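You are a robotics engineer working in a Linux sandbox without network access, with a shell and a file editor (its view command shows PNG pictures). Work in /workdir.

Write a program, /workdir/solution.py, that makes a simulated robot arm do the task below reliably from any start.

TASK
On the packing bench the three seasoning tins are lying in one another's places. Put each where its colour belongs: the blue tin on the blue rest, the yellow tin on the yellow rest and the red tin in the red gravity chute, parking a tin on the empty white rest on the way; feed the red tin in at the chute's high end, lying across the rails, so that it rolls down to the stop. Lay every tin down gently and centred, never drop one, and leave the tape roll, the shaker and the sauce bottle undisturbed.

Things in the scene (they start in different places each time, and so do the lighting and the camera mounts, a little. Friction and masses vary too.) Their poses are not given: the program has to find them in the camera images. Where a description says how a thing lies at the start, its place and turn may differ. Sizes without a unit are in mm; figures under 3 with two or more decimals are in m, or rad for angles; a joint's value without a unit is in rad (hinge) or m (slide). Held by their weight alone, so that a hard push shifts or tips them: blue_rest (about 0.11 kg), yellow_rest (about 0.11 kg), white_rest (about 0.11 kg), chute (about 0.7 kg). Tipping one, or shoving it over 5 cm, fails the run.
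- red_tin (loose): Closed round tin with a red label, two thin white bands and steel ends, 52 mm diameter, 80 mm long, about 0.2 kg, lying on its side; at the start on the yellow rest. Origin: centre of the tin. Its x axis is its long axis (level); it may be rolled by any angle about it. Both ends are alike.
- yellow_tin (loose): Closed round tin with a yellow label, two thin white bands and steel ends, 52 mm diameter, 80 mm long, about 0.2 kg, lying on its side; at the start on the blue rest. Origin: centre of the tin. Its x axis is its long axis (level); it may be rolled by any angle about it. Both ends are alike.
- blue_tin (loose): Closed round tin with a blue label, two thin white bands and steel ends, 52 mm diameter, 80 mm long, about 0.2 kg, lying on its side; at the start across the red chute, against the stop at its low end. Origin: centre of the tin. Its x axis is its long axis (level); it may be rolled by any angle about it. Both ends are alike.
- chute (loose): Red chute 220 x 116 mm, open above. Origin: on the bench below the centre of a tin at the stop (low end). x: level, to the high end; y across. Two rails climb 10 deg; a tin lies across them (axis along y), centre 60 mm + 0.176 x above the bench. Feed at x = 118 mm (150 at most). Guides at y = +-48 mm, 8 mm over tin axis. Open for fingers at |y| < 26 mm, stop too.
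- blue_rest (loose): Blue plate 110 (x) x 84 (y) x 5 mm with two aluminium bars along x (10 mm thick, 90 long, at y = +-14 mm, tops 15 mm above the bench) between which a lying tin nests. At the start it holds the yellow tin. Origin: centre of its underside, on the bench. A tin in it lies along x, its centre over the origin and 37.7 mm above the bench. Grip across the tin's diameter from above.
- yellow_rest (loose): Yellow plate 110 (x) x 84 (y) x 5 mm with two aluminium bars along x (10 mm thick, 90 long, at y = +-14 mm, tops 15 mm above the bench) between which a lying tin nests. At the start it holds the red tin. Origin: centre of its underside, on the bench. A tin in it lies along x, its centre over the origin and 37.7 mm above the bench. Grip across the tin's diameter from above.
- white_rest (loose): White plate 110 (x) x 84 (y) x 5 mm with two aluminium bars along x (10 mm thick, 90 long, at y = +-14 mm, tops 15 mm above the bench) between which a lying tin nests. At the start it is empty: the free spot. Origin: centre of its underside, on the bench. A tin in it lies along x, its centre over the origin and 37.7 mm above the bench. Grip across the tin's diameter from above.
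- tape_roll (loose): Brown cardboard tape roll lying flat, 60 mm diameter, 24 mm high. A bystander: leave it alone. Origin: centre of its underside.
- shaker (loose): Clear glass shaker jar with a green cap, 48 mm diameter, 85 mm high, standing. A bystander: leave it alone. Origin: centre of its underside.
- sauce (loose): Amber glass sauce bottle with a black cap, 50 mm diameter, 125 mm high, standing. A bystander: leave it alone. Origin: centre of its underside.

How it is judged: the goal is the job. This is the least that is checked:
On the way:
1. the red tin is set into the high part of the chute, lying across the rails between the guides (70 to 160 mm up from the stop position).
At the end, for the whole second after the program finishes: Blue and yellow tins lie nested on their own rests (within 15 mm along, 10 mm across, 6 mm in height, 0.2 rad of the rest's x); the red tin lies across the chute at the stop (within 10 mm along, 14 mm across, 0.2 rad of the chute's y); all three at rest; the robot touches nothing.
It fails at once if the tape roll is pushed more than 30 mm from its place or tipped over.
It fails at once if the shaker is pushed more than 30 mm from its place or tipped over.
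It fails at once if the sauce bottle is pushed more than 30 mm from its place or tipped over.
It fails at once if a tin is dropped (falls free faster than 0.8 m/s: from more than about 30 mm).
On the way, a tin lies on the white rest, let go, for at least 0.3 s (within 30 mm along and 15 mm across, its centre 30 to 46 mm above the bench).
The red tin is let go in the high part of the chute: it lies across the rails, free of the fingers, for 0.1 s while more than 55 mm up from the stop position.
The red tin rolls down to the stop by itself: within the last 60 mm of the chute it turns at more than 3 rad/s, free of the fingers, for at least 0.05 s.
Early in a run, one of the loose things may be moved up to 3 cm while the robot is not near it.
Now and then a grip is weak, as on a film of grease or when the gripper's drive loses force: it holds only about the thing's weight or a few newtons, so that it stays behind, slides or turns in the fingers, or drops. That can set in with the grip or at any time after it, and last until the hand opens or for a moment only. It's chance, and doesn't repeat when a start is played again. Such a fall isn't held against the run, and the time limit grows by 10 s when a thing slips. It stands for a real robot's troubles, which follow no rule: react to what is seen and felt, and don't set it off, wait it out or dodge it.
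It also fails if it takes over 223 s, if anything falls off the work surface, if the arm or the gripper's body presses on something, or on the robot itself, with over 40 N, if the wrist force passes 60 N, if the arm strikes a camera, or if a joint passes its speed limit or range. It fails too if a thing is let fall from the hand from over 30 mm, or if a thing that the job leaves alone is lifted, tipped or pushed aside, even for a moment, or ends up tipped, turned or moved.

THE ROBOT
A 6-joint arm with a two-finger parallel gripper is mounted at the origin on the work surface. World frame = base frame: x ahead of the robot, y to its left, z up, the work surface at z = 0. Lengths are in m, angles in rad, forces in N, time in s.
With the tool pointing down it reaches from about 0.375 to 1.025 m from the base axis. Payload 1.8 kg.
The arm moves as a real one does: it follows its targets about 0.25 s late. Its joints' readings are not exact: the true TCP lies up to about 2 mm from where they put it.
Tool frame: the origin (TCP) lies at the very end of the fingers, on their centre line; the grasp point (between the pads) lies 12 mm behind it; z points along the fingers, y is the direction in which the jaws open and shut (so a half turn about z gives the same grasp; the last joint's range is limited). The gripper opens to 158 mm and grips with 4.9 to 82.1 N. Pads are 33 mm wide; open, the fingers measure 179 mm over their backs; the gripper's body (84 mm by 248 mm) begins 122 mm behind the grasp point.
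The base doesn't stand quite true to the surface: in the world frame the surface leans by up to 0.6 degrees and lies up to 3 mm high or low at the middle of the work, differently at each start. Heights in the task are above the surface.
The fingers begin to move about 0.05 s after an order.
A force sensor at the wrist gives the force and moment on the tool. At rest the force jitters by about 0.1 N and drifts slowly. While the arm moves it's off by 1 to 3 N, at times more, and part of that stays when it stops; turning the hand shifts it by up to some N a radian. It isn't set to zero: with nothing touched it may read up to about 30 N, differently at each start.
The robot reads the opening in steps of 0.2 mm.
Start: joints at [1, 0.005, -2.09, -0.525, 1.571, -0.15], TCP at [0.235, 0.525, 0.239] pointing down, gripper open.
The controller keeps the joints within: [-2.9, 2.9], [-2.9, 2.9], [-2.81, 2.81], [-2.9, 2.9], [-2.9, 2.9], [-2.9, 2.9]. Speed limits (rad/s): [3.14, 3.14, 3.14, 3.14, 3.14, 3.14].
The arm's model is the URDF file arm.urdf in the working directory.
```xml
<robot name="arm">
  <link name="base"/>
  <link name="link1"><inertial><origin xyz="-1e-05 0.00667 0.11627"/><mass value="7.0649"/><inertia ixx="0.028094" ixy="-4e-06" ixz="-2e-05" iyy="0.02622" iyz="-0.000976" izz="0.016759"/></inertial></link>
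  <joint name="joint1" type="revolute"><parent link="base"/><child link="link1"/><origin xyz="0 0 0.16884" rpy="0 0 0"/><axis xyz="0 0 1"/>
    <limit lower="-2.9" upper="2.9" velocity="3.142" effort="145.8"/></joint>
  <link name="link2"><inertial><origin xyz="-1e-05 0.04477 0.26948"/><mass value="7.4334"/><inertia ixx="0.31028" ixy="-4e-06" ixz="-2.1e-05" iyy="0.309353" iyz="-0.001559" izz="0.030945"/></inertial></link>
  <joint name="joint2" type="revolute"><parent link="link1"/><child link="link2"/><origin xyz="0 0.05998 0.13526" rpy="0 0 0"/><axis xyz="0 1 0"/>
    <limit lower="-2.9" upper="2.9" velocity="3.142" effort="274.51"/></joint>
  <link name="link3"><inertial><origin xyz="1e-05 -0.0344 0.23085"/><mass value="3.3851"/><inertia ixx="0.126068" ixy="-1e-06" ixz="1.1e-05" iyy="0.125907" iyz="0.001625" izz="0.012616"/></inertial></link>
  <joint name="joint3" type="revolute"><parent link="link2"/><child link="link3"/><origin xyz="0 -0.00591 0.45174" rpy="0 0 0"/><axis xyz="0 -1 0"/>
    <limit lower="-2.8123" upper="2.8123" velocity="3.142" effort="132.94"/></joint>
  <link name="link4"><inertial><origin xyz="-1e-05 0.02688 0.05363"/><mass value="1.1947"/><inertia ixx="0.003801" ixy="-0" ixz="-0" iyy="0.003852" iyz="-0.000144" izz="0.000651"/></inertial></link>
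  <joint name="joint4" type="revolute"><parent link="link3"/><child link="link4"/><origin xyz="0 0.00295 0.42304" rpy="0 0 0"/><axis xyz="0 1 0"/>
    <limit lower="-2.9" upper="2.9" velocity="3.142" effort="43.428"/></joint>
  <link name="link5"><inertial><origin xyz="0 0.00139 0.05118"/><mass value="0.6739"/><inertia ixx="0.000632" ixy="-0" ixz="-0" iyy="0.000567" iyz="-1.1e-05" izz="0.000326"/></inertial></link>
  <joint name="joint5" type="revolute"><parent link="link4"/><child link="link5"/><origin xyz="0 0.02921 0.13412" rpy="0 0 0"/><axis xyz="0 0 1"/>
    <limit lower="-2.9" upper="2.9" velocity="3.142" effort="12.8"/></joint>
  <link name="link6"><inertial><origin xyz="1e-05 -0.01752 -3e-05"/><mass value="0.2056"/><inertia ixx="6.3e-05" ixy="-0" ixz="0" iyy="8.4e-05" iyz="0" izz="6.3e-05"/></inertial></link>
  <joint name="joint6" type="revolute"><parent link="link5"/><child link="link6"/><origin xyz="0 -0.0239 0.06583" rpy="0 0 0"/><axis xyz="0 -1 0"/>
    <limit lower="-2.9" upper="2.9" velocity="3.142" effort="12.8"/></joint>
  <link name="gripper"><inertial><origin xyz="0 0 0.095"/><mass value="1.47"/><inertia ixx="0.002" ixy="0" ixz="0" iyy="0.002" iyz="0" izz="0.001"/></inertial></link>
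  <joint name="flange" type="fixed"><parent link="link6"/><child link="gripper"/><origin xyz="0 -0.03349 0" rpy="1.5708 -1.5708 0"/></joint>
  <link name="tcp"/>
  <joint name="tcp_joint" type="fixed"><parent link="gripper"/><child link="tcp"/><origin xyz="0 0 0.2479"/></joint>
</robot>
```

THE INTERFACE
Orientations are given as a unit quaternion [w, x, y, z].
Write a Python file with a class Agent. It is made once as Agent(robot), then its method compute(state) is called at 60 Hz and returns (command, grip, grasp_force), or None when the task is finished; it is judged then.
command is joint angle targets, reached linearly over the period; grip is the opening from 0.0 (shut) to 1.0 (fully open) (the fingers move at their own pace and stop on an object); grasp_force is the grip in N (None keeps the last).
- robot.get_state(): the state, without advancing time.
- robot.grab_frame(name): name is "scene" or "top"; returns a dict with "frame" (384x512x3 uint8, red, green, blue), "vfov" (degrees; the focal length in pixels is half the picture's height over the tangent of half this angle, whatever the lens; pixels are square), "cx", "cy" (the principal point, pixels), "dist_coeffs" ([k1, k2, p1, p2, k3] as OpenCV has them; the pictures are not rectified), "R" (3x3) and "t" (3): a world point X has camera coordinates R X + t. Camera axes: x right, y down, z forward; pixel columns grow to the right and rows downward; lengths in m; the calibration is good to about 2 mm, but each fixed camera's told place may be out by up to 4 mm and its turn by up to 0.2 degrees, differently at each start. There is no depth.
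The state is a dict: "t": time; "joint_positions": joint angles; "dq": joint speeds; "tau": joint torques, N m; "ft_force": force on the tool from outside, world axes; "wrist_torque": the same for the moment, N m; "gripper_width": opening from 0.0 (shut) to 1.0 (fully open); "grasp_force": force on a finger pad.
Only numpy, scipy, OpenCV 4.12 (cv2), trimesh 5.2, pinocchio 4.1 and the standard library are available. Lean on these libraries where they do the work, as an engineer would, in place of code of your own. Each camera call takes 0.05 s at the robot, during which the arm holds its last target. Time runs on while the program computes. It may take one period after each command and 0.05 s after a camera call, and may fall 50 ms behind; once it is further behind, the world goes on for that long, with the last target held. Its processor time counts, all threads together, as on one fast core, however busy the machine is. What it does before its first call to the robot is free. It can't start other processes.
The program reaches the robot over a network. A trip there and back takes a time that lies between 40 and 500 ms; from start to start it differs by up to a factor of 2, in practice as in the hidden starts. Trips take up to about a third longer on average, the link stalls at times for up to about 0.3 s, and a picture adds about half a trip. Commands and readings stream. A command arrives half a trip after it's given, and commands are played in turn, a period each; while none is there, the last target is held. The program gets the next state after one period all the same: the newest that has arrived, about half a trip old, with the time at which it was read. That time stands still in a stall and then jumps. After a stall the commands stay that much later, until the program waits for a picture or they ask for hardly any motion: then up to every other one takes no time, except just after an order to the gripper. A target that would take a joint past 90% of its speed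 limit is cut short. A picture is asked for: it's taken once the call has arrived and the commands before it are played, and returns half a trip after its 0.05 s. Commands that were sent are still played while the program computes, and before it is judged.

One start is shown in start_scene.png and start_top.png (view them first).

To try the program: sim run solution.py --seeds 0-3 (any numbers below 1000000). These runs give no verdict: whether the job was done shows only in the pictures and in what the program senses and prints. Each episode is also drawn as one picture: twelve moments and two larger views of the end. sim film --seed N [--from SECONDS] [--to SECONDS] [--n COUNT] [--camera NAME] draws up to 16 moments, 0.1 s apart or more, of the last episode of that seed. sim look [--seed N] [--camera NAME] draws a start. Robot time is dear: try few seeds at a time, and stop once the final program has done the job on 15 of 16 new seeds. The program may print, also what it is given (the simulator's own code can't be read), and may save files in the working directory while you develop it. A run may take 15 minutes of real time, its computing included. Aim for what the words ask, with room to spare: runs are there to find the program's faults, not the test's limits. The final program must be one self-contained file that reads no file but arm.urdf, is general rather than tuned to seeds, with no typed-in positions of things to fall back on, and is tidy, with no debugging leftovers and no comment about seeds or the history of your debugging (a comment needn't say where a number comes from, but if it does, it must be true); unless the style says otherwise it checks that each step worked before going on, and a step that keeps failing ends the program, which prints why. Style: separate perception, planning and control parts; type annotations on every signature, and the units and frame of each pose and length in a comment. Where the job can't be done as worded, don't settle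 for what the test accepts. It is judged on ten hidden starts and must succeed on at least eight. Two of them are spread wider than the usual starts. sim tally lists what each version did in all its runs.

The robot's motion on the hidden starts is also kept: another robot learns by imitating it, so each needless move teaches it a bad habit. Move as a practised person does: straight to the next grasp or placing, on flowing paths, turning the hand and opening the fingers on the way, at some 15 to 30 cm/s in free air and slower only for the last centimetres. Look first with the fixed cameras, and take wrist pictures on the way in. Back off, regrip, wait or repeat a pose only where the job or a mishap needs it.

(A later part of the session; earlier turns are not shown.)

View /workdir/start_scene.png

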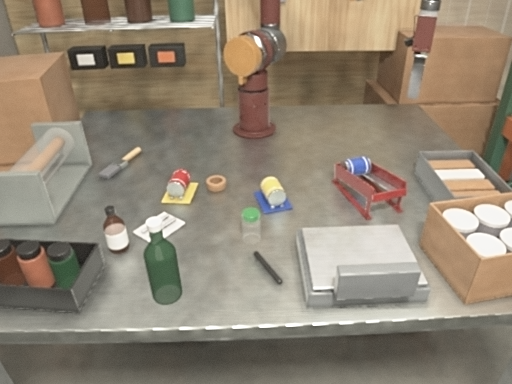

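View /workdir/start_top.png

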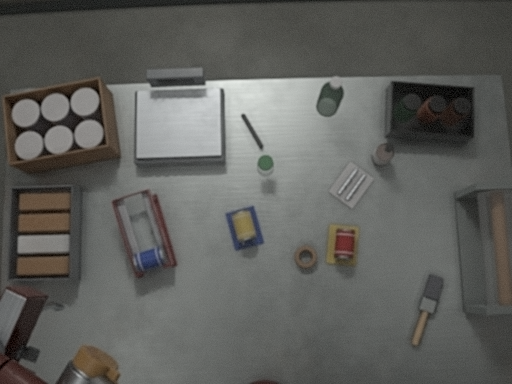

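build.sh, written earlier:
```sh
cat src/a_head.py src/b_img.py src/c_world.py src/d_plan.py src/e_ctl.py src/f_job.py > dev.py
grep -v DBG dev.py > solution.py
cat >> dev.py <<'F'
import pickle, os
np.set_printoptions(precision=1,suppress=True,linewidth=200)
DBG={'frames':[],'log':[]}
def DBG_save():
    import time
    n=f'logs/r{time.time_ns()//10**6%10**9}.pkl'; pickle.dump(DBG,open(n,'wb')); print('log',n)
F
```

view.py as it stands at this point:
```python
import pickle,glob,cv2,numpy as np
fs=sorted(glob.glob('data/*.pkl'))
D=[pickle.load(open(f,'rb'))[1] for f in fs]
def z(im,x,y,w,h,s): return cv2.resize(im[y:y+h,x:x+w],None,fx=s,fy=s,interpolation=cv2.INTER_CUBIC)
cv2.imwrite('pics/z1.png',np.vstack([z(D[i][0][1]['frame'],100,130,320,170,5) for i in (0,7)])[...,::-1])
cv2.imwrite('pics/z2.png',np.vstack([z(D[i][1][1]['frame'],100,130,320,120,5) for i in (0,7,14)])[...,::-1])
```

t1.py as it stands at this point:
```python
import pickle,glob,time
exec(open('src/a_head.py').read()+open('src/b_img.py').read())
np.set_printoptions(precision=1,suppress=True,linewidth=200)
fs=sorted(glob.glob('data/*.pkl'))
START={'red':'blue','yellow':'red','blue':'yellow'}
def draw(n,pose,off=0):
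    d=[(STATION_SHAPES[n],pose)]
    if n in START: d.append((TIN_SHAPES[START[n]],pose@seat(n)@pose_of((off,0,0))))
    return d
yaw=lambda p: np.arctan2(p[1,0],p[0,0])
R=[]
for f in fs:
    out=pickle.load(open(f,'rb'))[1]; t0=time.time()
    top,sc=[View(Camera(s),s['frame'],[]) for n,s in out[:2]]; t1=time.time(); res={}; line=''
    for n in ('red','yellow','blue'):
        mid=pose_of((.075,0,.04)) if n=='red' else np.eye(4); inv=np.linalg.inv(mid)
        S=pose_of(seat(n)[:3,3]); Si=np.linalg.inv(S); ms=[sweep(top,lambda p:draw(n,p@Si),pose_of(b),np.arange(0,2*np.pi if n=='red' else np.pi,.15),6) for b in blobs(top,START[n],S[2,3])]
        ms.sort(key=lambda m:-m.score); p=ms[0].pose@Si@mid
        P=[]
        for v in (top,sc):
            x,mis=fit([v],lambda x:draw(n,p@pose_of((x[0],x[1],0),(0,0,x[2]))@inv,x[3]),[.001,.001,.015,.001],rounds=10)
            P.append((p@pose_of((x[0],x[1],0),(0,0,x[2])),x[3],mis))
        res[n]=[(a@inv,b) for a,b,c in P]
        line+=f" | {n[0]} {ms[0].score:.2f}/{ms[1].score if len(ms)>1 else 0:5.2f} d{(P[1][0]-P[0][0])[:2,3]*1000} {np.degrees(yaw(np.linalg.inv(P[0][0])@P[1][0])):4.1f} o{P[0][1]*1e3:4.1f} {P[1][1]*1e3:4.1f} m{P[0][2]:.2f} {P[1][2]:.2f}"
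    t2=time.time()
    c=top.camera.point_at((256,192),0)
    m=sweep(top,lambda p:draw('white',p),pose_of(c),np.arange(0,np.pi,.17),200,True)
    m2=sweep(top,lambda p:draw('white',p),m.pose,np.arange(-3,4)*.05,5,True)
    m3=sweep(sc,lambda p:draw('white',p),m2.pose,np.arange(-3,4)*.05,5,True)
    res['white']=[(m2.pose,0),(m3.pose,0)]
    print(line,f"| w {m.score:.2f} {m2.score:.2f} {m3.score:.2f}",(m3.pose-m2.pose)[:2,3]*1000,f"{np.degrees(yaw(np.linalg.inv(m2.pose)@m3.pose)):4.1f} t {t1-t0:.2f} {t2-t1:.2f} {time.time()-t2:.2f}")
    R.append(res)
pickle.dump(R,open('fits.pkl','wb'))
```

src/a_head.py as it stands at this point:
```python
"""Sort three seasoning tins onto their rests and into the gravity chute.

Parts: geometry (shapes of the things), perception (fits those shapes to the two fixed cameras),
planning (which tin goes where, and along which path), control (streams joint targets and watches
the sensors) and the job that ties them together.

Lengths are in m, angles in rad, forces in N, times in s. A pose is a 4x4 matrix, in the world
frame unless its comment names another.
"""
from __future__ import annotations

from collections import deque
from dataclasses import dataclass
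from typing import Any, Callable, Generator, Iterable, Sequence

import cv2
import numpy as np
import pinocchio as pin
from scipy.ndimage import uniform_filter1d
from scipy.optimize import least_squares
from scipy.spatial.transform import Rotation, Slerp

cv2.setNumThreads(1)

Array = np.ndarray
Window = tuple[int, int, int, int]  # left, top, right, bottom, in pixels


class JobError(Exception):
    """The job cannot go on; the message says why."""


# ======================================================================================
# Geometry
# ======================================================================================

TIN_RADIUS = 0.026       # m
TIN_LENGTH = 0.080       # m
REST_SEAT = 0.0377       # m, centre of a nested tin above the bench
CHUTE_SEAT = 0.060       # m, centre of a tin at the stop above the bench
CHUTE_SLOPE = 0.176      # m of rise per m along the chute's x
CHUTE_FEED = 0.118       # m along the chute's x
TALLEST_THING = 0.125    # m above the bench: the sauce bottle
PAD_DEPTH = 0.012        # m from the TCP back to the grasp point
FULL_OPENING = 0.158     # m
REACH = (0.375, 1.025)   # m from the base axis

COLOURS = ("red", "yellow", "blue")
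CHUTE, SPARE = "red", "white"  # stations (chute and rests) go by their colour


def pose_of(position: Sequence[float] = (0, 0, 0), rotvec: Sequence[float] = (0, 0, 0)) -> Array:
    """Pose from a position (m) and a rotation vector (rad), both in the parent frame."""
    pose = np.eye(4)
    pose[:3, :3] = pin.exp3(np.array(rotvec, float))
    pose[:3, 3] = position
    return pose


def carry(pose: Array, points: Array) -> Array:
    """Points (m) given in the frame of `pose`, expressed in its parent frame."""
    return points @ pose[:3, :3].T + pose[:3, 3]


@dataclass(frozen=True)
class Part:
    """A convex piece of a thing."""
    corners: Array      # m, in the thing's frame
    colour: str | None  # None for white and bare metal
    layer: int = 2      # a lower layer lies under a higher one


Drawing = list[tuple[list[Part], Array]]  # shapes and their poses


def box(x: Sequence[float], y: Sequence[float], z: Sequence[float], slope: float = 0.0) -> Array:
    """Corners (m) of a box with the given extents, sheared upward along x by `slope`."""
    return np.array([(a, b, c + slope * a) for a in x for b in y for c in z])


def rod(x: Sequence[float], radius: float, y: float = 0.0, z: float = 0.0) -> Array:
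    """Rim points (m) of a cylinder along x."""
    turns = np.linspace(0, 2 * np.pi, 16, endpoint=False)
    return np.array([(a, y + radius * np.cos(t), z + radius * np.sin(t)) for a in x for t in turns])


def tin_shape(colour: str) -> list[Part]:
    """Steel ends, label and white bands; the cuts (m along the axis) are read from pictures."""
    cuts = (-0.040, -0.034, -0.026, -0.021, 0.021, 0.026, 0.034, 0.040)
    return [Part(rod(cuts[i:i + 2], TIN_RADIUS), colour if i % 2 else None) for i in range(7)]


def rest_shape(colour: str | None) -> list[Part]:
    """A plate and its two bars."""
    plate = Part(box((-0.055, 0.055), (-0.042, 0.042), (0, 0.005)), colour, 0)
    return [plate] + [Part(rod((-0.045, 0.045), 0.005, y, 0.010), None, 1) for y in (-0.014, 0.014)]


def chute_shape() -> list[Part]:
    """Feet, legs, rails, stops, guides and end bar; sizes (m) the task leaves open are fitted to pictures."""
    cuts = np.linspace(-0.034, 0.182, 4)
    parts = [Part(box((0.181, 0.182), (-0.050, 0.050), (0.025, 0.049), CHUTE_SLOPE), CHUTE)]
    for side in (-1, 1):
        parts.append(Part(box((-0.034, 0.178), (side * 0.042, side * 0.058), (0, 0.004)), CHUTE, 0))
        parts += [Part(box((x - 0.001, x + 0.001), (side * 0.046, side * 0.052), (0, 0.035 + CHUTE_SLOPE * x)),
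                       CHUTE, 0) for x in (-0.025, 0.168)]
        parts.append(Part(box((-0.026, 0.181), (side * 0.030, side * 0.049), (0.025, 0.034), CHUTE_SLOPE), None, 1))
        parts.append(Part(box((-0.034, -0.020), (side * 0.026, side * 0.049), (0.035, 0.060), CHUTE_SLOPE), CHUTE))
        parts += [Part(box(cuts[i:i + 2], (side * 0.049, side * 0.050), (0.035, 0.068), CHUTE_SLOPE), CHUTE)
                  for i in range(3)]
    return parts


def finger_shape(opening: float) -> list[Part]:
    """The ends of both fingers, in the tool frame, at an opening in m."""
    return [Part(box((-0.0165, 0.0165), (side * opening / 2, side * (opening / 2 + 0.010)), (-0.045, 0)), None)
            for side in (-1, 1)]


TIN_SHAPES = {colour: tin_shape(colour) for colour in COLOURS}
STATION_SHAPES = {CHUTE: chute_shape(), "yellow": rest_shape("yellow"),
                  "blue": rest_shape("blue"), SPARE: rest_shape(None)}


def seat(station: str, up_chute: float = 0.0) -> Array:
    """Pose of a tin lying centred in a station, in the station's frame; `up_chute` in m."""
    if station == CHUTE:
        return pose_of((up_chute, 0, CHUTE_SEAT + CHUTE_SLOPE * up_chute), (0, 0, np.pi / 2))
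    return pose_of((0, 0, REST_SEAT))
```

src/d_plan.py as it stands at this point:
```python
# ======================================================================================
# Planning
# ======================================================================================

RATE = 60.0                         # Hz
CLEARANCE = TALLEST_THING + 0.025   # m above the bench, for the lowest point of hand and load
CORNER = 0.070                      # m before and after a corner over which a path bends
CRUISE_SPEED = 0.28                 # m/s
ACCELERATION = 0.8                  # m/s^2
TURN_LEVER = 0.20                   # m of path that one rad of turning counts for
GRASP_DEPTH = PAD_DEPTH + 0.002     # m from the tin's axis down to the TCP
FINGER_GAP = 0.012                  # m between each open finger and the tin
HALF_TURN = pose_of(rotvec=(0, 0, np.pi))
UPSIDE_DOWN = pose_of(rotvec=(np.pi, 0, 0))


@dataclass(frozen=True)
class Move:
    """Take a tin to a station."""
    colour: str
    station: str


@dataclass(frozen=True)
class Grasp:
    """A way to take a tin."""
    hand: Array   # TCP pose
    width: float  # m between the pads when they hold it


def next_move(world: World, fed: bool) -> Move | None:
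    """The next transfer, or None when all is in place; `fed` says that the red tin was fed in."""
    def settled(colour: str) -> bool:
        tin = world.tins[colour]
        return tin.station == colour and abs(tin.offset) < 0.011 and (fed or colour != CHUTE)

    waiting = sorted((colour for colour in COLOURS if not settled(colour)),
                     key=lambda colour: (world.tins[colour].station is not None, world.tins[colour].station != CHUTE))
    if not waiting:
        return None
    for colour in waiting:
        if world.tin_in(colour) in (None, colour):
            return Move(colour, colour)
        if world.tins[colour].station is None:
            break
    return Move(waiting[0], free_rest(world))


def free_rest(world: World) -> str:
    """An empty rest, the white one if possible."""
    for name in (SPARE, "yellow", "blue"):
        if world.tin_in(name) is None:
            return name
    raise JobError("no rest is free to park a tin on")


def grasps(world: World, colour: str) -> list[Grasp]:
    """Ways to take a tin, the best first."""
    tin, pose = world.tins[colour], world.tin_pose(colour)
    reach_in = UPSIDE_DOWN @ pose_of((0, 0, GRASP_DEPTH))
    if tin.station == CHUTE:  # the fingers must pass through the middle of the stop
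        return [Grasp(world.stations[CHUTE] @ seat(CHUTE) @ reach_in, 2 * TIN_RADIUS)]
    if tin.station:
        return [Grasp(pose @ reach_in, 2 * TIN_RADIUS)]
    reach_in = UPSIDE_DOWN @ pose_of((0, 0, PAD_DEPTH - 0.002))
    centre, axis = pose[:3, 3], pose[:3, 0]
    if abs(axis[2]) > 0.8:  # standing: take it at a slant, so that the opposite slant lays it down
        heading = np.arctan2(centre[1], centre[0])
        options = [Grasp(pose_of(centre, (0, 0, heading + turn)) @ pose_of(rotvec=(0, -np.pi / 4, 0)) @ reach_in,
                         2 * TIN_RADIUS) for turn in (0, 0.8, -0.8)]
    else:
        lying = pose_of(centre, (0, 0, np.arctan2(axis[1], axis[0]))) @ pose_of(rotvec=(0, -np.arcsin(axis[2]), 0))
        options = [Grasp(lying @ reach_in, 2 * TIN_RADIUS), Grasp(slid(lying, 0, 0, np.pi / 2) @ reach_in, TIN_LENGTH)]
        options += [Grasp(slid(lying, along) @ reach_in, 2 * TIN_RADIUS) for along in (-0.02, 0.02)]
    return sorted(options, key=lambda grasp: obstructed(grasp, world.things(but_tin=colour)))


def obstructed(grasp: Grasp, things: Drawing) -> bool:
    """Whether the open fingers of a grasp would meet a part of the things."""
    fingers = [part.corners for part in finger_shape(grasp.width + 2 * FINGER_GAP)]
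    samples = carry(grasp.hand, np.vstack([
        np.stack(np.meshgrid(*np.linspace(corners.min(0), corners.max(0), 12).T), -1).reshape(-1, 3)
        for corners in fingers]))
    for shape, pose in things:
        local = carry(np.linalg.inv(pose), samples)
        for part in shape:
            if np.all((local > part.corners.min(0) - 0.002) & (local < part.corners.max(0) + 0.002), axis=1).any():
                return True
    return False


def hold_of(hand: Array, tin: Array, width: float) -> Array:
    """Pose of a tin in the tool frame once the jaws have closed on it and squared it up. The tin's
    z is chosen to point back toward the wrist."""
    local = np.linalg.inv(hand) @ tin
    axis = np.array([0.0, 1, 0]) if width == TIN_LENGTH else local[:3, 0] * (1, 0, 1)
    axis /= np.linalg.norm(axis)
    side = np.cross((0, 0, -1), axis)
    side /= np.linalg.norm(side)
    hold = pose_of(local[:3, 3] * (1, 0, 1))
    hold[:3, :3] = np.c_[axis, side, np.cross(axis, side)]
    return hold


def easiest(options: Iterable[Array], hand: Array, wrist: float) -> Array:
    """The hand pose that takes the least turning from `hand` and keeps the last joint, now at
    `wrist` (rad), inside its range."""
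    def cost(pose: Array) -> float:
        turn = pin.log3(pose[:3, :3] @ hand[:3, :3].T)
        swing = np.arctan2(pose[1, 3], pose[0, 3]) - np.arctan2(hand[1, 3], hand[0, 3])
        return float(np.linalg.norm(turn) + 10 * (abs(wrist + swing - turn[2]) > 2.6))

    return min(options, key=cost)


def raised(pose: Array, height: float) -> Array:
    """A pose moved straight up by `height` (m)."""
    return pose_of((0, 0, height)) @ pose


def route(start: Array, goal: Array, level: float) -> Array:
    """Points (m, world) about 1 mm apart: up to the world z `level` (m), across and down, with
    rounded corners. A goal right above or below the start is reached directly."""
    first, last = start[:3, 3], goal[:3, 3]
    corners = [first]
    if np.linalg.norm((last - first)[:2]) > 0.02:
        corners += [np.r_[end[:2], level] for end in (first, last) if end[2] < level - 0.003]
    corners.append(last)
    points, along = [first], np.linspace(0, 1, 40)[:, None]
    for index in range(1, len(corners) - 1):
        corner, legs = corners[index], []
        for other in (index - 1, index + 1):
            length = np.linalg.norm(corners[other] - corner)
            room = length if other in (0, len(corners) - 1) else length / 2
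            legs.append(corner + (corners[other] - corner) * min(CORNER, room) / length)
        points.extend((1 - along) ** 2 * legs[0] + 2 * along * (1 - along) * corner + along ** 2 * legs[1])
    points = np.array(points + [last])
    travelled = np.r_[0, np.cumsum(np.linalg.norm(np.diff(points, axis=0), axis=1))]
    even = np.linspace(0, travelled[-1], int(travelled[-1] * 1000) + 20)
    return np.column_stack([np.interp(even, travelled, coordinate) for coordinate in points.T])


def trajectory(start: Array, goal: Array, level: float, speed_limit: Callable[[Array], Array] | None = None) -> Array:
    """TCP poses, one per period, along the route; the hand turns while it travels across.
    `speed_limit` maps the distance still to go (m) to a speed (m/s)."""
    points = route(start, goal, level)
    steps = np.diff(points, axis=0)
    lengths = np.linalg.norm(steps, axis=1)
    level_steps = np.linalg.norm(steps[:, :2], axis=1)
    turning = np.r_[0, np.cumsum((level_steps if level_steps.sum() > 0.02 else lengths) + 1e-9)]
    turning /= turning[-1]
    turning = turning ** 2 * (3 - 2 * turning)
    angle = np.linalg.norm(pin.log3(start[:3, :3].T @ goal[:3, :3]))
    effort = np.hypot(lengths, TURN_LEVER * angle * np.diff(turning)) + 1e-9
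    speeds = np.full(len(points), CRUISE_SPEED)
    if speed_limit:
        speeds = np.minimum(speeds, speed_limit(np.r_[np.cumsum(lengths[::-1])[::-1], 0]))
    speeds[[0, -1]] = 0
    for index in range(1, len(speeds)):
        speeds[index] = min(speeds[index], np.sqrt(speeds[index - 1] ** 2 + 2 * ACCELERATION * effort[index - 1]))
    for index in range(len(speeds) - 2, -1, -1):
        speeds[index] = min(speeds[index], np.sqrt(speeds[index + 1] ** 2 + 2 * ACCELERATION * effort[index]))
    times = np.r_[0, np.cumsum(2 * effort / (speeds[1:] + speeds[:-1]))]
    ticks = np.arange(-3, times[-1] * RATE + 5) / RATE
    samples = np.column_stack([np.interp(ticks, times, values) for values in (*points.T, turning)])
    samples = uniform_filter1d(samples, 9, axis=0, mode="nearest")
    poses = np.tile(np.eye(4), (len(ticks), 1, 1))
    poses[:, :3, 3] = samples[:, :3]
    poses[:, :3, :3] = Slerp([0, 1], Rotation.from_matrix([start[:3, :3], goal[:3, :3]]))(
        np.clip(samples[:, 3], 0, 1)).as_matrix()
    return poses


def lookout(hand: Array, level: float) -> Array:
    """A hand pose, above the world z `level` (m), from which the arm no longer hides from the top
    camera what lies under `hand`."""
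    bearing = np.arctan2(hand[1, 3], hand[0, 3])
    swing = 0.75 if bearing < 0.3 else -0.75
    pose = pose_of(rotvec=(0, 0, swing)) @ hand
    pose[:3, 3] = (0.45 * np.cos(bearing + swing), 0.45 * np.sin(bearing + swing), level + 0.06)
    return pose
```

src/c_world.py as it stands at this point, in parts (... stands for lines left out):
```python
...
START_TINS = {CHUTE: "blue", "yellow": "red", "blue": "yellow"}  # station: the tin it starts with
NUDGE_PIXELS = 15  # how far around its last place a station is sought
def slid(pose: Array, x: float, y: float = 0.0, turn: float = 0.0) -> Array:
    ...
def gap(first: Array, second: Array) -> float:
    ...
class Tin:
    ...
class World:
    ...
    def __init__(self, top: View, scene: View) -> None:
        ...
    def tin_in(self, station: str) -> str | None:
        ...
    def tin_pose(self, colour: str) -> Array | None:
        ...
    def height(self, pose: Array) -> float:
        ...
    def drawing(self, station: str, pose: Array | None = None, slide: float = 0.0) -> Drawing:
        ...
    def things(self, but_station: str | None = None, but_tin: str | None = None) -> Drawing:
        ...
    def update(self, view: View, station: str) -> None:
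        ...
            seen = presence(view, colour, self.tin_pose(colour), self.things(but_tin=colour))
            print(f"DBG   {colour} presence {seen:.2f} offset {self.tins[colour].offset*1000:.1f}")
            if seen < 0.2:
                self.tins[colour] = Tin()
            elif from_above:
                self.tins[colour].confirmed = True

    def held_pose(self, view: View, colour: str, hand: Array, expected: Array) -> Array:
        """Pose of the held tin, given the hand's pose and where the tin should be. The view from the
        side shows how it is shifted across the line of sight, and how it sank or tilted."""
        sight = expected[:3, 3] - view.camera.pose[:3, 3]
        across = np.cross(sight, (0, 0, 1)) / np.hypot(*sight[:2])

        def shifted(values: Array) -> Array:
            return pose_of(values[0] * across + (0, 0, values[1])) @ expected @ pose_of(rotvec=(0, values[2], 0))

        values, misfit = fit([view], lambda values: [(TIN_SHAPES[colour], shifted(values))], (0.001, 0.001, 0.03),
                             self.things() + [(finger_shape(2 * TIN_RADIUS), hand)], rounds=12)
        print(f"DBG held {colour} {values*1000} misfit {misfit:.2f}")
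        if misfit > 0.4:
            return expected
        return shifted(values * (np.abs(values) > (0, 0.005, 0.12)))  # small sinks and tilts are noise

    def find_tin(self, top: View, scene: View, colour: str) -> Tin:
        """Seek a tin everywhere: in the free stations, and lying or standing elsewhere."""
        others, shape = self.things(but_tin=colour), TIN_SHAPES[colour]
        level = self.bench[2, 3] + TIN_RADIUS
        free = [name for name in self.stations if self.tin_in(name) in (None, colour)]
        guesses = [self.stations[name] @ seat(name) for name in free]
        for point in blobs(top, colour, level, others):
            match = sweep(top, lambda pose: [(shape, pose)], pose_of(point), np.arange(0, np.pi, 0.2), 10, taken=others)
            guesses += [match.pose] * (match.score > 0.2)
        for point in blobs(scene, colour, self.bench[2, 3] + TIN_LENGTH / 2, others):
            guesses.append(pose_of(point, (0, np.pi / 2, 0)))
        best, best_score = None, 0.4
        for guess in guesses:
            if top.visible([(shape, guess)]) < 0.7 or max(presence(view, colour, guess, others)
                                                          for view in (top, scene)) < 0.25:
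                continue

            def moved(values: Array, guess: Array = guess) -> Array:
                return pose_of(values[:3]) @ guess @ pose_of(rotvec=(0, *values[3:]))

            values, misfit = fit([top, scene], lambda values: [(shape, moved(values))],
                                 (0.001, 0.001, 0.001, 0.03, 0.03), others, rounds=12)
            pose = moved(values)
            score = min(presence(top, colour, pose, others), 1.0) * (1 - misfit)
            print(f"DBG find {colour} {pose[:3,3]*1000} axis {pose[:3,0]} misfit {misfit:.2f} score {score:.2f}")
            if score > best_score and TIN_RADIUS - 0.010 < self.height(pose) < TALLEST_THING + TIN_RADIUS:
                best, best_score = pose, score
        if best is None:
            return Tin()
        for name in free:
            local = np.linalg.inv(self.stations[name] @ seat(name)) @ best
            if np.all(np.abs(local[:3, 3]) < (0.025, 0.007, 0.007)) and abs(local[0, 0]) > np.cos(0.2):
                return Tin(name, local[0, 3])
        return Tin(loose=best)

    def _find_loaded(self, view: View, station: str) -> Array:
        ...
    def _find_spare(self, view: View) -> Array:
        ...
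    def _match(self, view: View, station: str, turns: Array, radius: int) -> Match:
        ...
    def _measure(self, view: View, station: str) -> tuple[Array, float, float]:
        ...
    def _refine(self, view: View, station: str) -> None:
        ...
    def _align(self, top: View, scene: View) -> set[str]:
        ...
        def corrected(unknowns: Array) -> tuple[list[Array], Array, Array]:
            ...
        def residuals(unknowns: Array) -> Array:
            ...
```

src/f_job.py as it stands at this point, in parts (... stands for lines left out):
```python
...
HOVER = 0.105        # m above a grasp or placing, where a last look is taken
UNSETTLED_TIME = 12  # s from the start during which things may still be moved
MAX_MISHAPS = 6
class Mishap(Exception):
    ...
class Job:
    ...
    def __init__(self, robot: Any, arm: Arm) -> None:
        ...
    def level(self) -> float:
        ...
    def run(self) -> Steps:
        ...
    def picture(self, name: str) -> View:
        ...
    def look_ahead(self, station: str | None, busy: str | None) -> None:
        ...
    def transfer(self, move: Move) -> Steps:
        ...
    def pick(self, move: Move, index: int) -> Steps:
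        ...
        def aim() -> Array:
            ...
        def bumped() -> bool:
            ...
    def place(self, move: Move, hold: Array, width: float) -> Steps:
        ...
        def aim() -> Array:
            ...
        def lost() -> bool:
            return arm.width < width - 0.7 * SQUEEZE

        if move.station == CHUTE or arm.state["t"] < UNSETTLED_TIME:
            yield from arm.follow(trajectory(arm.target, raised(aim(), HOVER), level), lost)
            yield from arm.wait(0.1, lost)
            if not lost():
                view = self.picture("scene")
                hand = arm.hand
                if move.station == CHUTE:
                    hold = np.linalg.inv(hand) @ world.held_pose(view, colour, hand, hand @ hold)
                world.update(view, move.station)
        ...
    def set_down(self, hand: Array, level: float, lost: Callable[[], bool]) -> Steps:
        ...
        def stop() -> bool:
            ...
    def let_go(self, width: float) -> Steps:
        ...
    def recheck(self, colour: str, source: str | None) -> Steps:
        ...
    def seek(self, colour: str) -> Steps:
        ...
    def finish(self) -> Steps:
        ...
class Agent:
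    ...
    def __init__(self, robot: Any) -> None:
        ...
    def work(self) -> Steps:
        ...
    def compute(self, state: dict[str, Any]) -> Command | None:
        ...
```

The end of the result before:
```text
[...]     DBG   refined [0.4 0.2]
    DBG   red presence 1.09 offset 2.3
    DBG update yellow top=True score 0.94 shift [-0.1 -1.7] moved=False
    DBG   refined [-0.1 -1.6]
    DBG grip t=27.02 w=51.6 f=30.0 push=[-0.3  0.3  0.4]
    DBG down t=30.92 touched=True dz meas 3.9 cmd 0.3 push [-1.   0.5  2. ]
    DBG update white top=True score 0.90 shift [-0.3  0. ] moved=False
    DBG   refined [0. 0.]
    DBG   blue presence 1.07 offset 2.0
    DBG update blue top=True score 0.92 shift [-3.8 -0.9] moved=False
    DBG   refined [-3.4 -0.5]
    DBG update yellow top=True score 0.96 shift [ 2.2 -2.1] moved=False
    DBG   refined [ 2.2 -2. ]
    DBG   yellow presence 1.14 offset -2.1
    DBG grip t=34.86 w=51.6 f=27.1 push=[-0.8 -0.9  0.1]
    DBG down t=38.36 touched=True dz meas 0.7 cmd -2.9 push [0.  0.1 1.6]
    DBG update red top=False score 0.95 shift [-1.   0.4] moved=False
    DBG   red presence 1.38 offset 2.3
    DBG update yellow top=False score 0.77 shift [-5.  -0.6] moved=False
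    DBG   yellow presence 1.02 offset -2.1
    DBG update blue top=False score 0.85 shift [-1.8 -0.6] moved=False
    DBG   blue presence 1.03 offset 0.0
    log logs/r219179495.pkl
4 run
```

```bash
cd /workdir; cat > t5.py <<'E'
import pickle,glob,time
exec(open('solution.py').read())
np.set_printoptions(precision=1,suppress=True,linewidth=200)
rows=[];diffs=[]
for f in sorted(glob.glob('logs/*.pkl')):
    D=pickle.load(open(f,'rb')); fr=D['frames']; arm=Arm(fr[0][2]); cams={n:Camera(s) for n,s,_ in fr[:2]}
    V=lambda i: View(cams[fr[i][0]],fr[i][1]['frame'],arm.hull(fr[i][2]['joint_positions']))
    w=World(V(0),V(1))
    sc=[x for x in fr if x[0]=='scene']; diffs.append(cv2.addWeighted(sc[0][1]['frame'],1.5,sc[-1][1]['frame'],-1.5,128)[110:310,60:440])
    for i,(n,s,st) in enumerate(fr):
        h=arm.forward(st['joint_positions'])
        if n=='scene' and st['grasp_force']>20 and gap(h,w.stations['red']@seat('red',.118))<.12 and h[2,3]>.14:
            v=V(i); c=v.camera; u=c.project(h[:3,3]).astype(int); win=(u[0]-30,u[1]-35,u[0]+30,u[1]+35)
            tin=h@UPSIDE_DOWN@pose_of((0,0,GRASP_DEPTH))
            im=crop(cv2.remap(s['frame'],*c.maps,cv2.INTER_CUBIC),win)
            r=c.render([(TIN_SHAPES['red'],tin),(finger_shape(.052),h),(STATION_SHAPES['red'],w.stations['red'])],win)
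            big=lambda a: cv2.resize(np.clip(a,0,255).astype(np.uint8),None,fx=6,fy=6,interpolation=cv2.INTER_CUBIC)
            b=big(im)
            for sh,p in [(TIN_SHAPES['red'],tin),(finger_shape(.052),h)]:
                for part in sh:
                    for q in (c.project(carry(p,part.corners))-win[:2]+.5)*6: cv2.circle(b,tuple(q.astype(int)),1,(0,255,0) if len(sh)==2 else (0,0,255),-1)
            rows.append(np.vstack([big(im),b,big(np.dstack([crop(v.chroma,win)[...,0]*500]*3)),big(r*255)]))
cv2.imwrite('pics/z1.png',np.hstack(rows)[...,::-1])
diffs.append(diffs[0]); cv2.imwrite('pics/z2.png',np.vstack([np.hstack(diffs[:3]),np.hstack(diffs[3:6])])[...,::-1])
E
python t5.py
```

View /workdir/pics/z1.png

View /workdir/pics/z2.png

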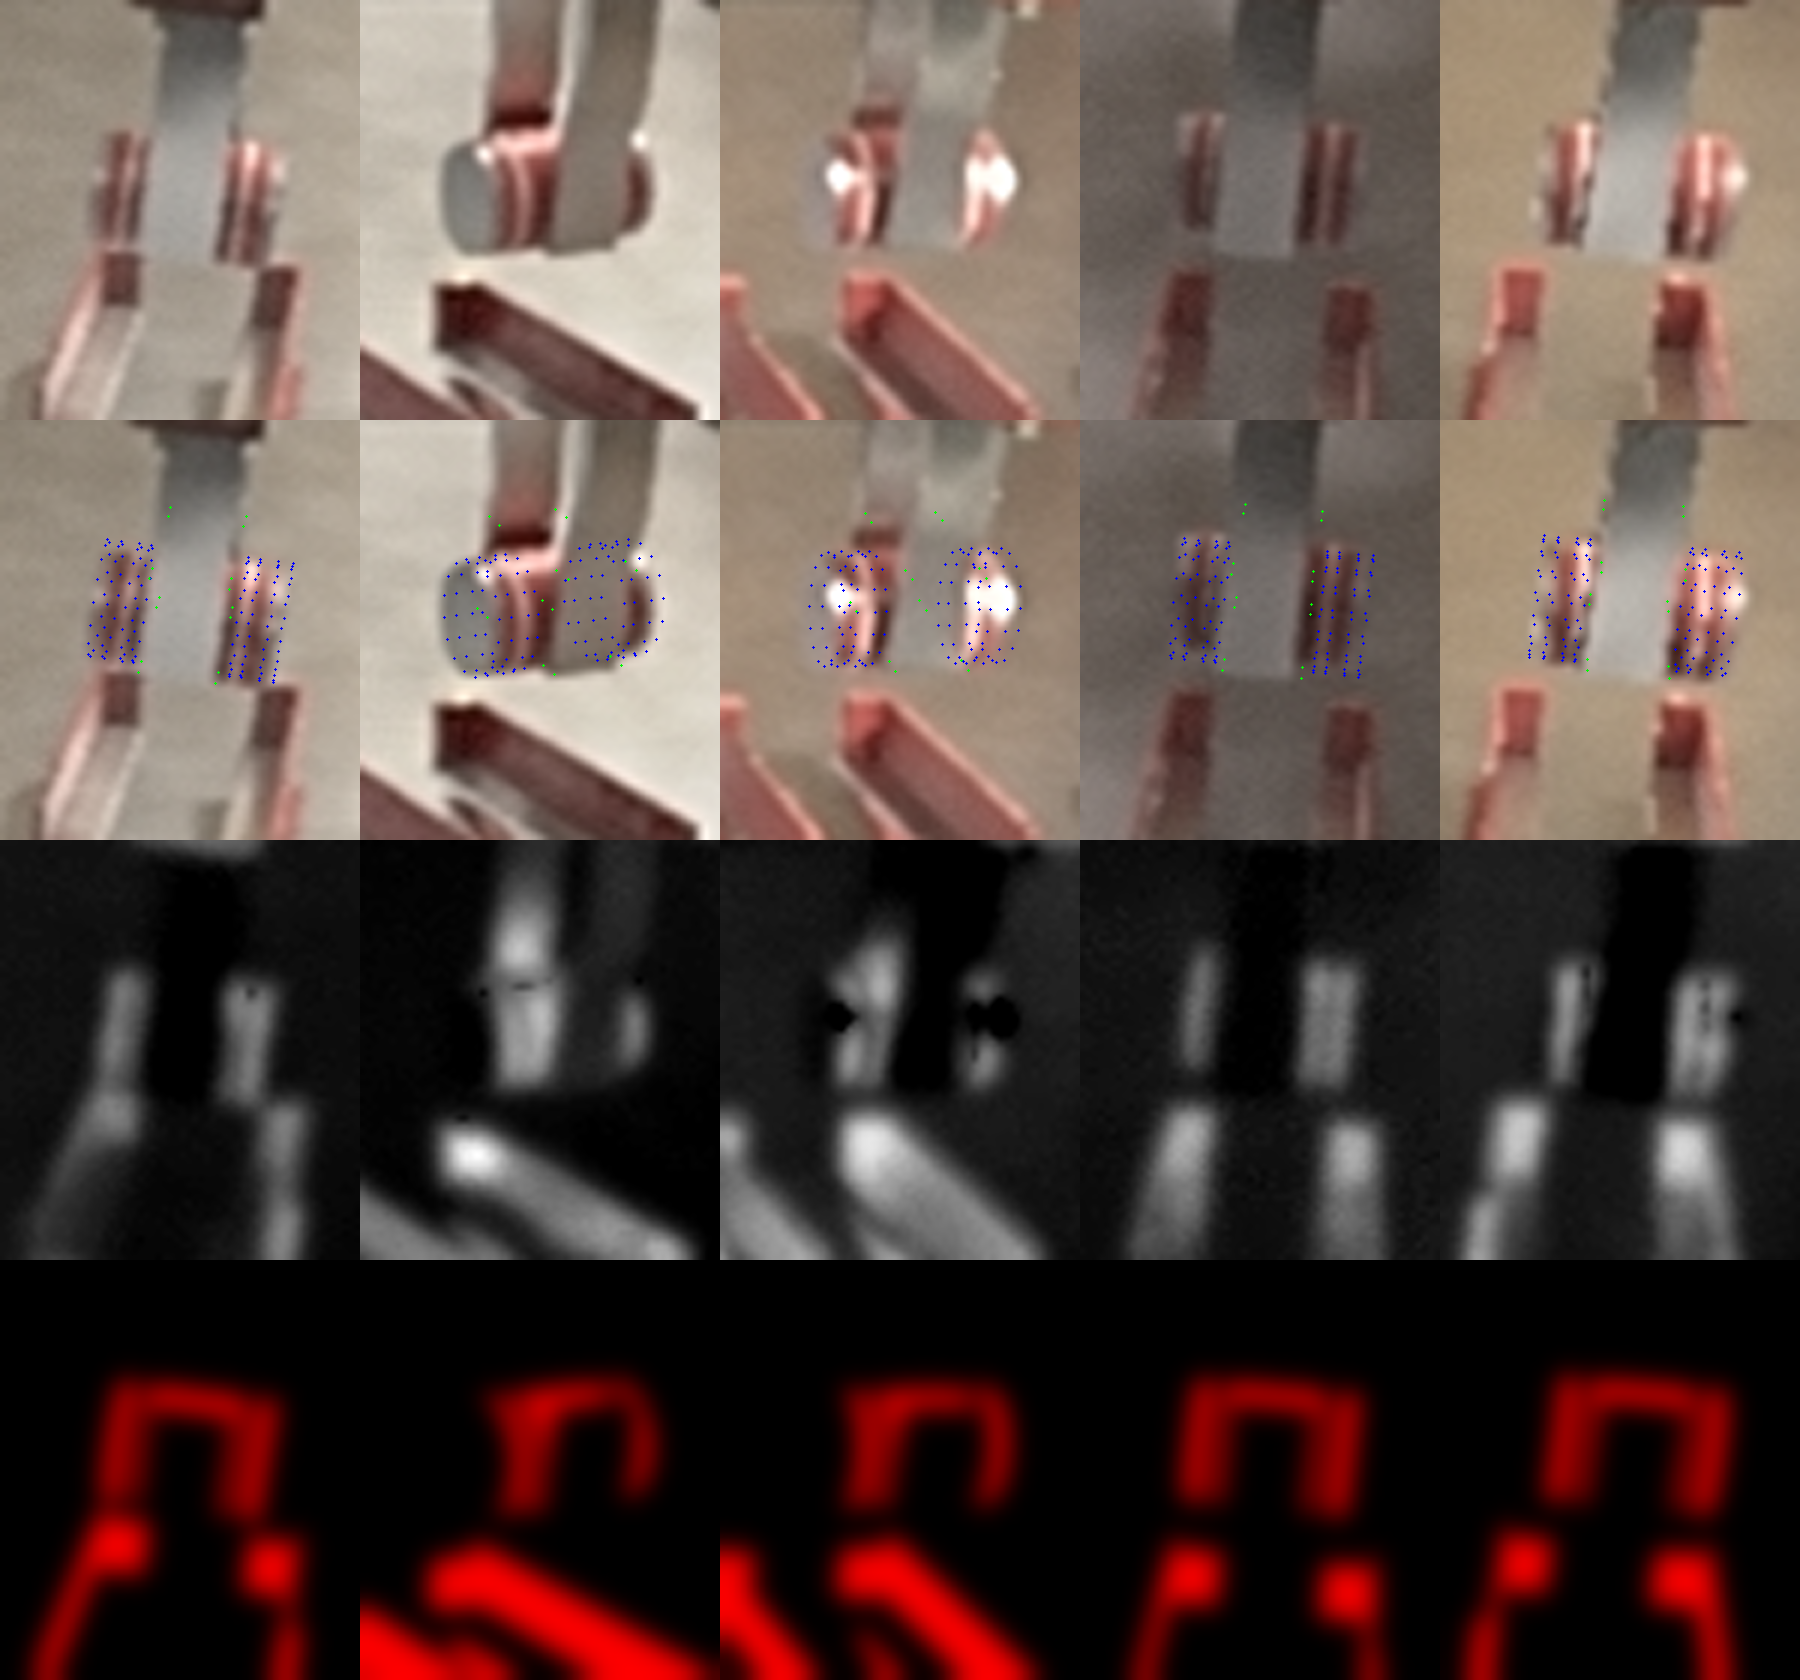

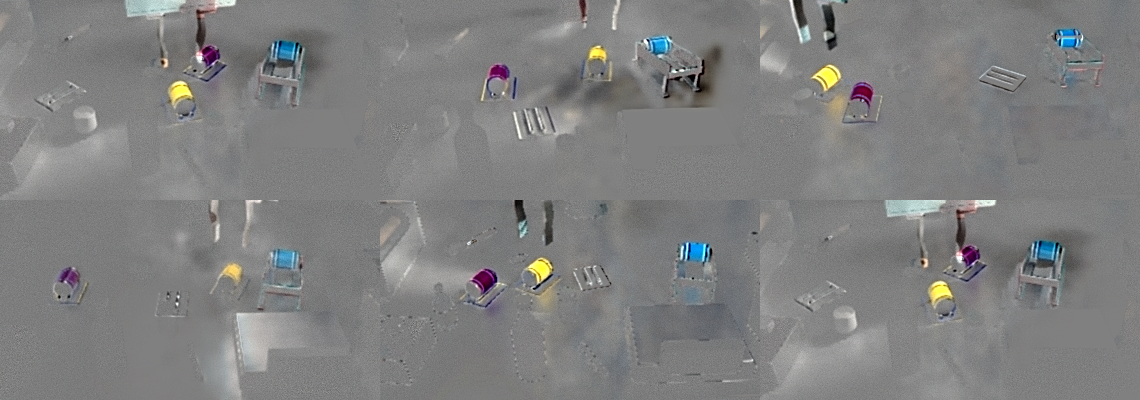

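```bash
cd /workdir; python - <<'E'
s=open('src/a_head.py').read()
a=s.index("def finger_shape"); b=s.index("TIN_SHAPES =")
s=s[:a]+'''def finger(side: float, opening: float, length: float) -> Array:
    """Corners (m, tool frame) of the last `length` (m) of the finger on `side` (+-1), at an opening in m."""
    return box((-0.0165, 0.0165), (side * opening / 2, side * (opening / 2 + 0.010)), (-length, 0))


'''+s[b:]
open('src/a_head.py','w').write(s)
s=open('src/d_plan.py').read()
s=s.replace("[part.corners for part in finger_shape(grasp.width + 2 * FINGER_GAP)]","[finger(side, grasp.width + 2 * FINGER_GAP, 0.09) for side in (-1, 1)]")
s=s.replace("FINGER_GAP = 0.012 ","FINGER_GAP = 0.014 ")
s=s.replace('''    if tin.station == CHUTE:  # the fingers must pass through the middle of the stop
        return [Grasp(world.stations[CHUTE] @ seat(CHUTE) @ reach_in''','''    if tin.station == CHUTE:  # through the middle of the stop; a little uphill, where the tin can give way
        return [Grasp(world.stations[CHUTE] @ seat(CHUTE, 0.003) @ reach_in''')
open('src/d_plan.py','w').write(s)
s=open('src/c_world.py').read()
a=s.index("    def held_pose"); b=s.index("    def find_tin")
s=s[:a]+'''    def check_hold(self, view: View, colour: str, hand: Array, hold: Array) -> Array:
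        """Look at the held tin from the side. Where the hand is seen beside its known pose `hand`, the
        cameras are wrong and all poses are corrected. Returns `hold`, the tin's pose in the tool
        frame, corrected for sliding, sinking and tilting."""
        sight = hand[:3, 3] - view.camera.pose[:3, 3]
        across = np.cross(sight, (0, 0, 1)) / np.hypot(*sight[:2])
        near = -np.sign(sight @ hand[:3, 1])
        fingers = [Part(finger(near, 2 * TIN_RADIUS, 0.07), None, 3),
                   Part(box((-0.0165, 0.0165), (-near * TIN_RADIUS,), (-0.045, 0)), colour, 1)]  # the pad mirrors the tin

        def in_hand(values: Array) -> Array:
            return hold @ pose_of((values[1], 0, values[2]), (0, values[3], 0))

        def draw(values: Array) -> Drawing:
            seen = pose_of(values[0] * across) @ hand
            return [(TIN_SHAPES[colour], seen @ in_hand(values)), (fingers, seen)]

        values, misfit = fit([view], draw, (0.001, 0.001, 0.001, 0.03), self.things(), rounds=12)
        print(f"DBG held {colour} {values*1000} misfit {misfit:.2f} sideon {abs(across @ hand[:3,0]):.2f}")
        if misfit > 0.45 or abs(values[0]) > 0.010:
            return hold
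        correction = pose_of(-values[0] * across)
        self.bench = correction @ self.bench
        self.stations = {name: correction @ pose for name, pose in self.stations.items()}
        for camera in (view.camera, self.top_camera):
            camera.pose = correction @ camera.pose
        if abs(across @ hand[:3, 0]) < 0.6:  # seen from its end, the tin's place in the fingers is unclear
            return hold
        return in_hand(values * (np.abs(values) > (0, 0, 0.005, 0.15)))  # small sinks and tilts are noise

'''+s[b:]
open('src/c_world.py','w').write(s)
s=open('src/f_job.py').read()
s=s.replace('''                hand = arm.hand
                if move.station == CHUTE:
                    hold = np.linalg.inv(hand) @ world.held_pose(view, colour, hand, hand @ hold)
''','''                hold = world.check_hold(view, colour, arm.hand, hold)
''')
open('src/f_job.py','w').write(s)
E
sh build.sh; cat > t6.py <<'E'
import pickle,glob,time,io,contextlib
exec(open('dev.py').read())
rows=[]
for f in sorted(glob.glob('logs/*.pkl')):
    D=pickle.load(open(f,'rb')); fr=D['frames']; arm=Arm(fr[0][2]); cams={n:Camera(s) for n,s,_ in fr[:2]}
    V=lambda i: View(cams[fr[i][0]],fr[i][1]['frame'],arm.hull(fr[i][2]['joint_positions']))
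    with contextlib.redirect_stdout(io.StringIO()): w=World(V(0),V(1))
    print(f)
    for i,(n,s,st) in enumerate(fr):
        h=arm.forward(st['joint_positions'])
        if n=='scene' and st['grasp_force']>20 and h[2,3]>.1:
            col='red' if gap(h,w.stations['red']@seat('red',.118))<.12 else 'blue'
            w.tins['blue']=Tin(); w.tins[col]=Tin(); v=V(i); c=v.camera; u=c.project(h[:3,3]).astype(int); win=(u[0]-30,u[1]-35,u[0]+30,u[1]+25)
            t0=time.time(); hold=w.check_hold(v,col,h,UPSIDE_DOWN@pose_of((0,0,GRASP_DEPTH)))
            b=cv2.resize(crop(cv2.remap(s['frame'],*c.maps,cv2.INTER_CUBIC),win),None,fx=6,fy=6,interpolation=cv2.INTER_CUBIC)
            for pts,p,k in [(rod((-.04,-.0235,.0235,.04),.026),h@hold,(255,255,0)),(np.vstack([finger(1,.052,.02),finger(-1,.052,.02)]),h,(0,255,0))]:
                for q in (c.project(carry(p,pts))-win[:2]+.5)*6: cv2.circle(b,tuple(q.astype(int)),1,k,-1)
            rows.append(b)
rows=rows[-20:]
while len(rows)%5: rows.append(rows[0]*0)
cv2.imwrite('pics/z1.png',np.vstack([np.hstack(rows[i:i+5]) for i in range(0,len(rows),5)])[...,::-1])
E
python t6.py
```

View /workdir/pics/z1.png

```text
logs/r219025193.pkl
DBG held blue [ 6.9  0.7 -1.3 46.8] misfit 0.39 sideon 0.86
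DBG held red [-5.7  0.2 -4.4  2.4] misfit 0.15 sideon 1.00
logs/r219175979.pkl
DBG held blue [ 3.6 -0.7 -0.3  9.6] misfit 0.07 sideon 0.13
DBG held red [ -3.3   3.3   3.3 -36.8] misfit 0.24 sideon 0.85
logs/r219176590.pkl
DBG held blue [-5.9  9.4  1.4 73.3] misfit 0.23 sideon 0.90
DBG held red [  1.3  -1.   -2.1 -25.2] misfit 0.27 sideon 0.94
logs/r219179495.pkl
DBG held blue [  2.6   0.   -0.4 -25. ] misfit 0.26 sideon 0.12
DBG held red [ -5.8   3.2   3.2 -49.8] misfit 0.32 sideon 1.00
logs/r219190127.pkl
DBG held blue [-3.3  1.4  0.6 96.2] misfit 0.51 sideon 0.27
DBG held red [-2.3 -3.7 -1.2 11.8] misfit 0.22 sideon 1.00
```

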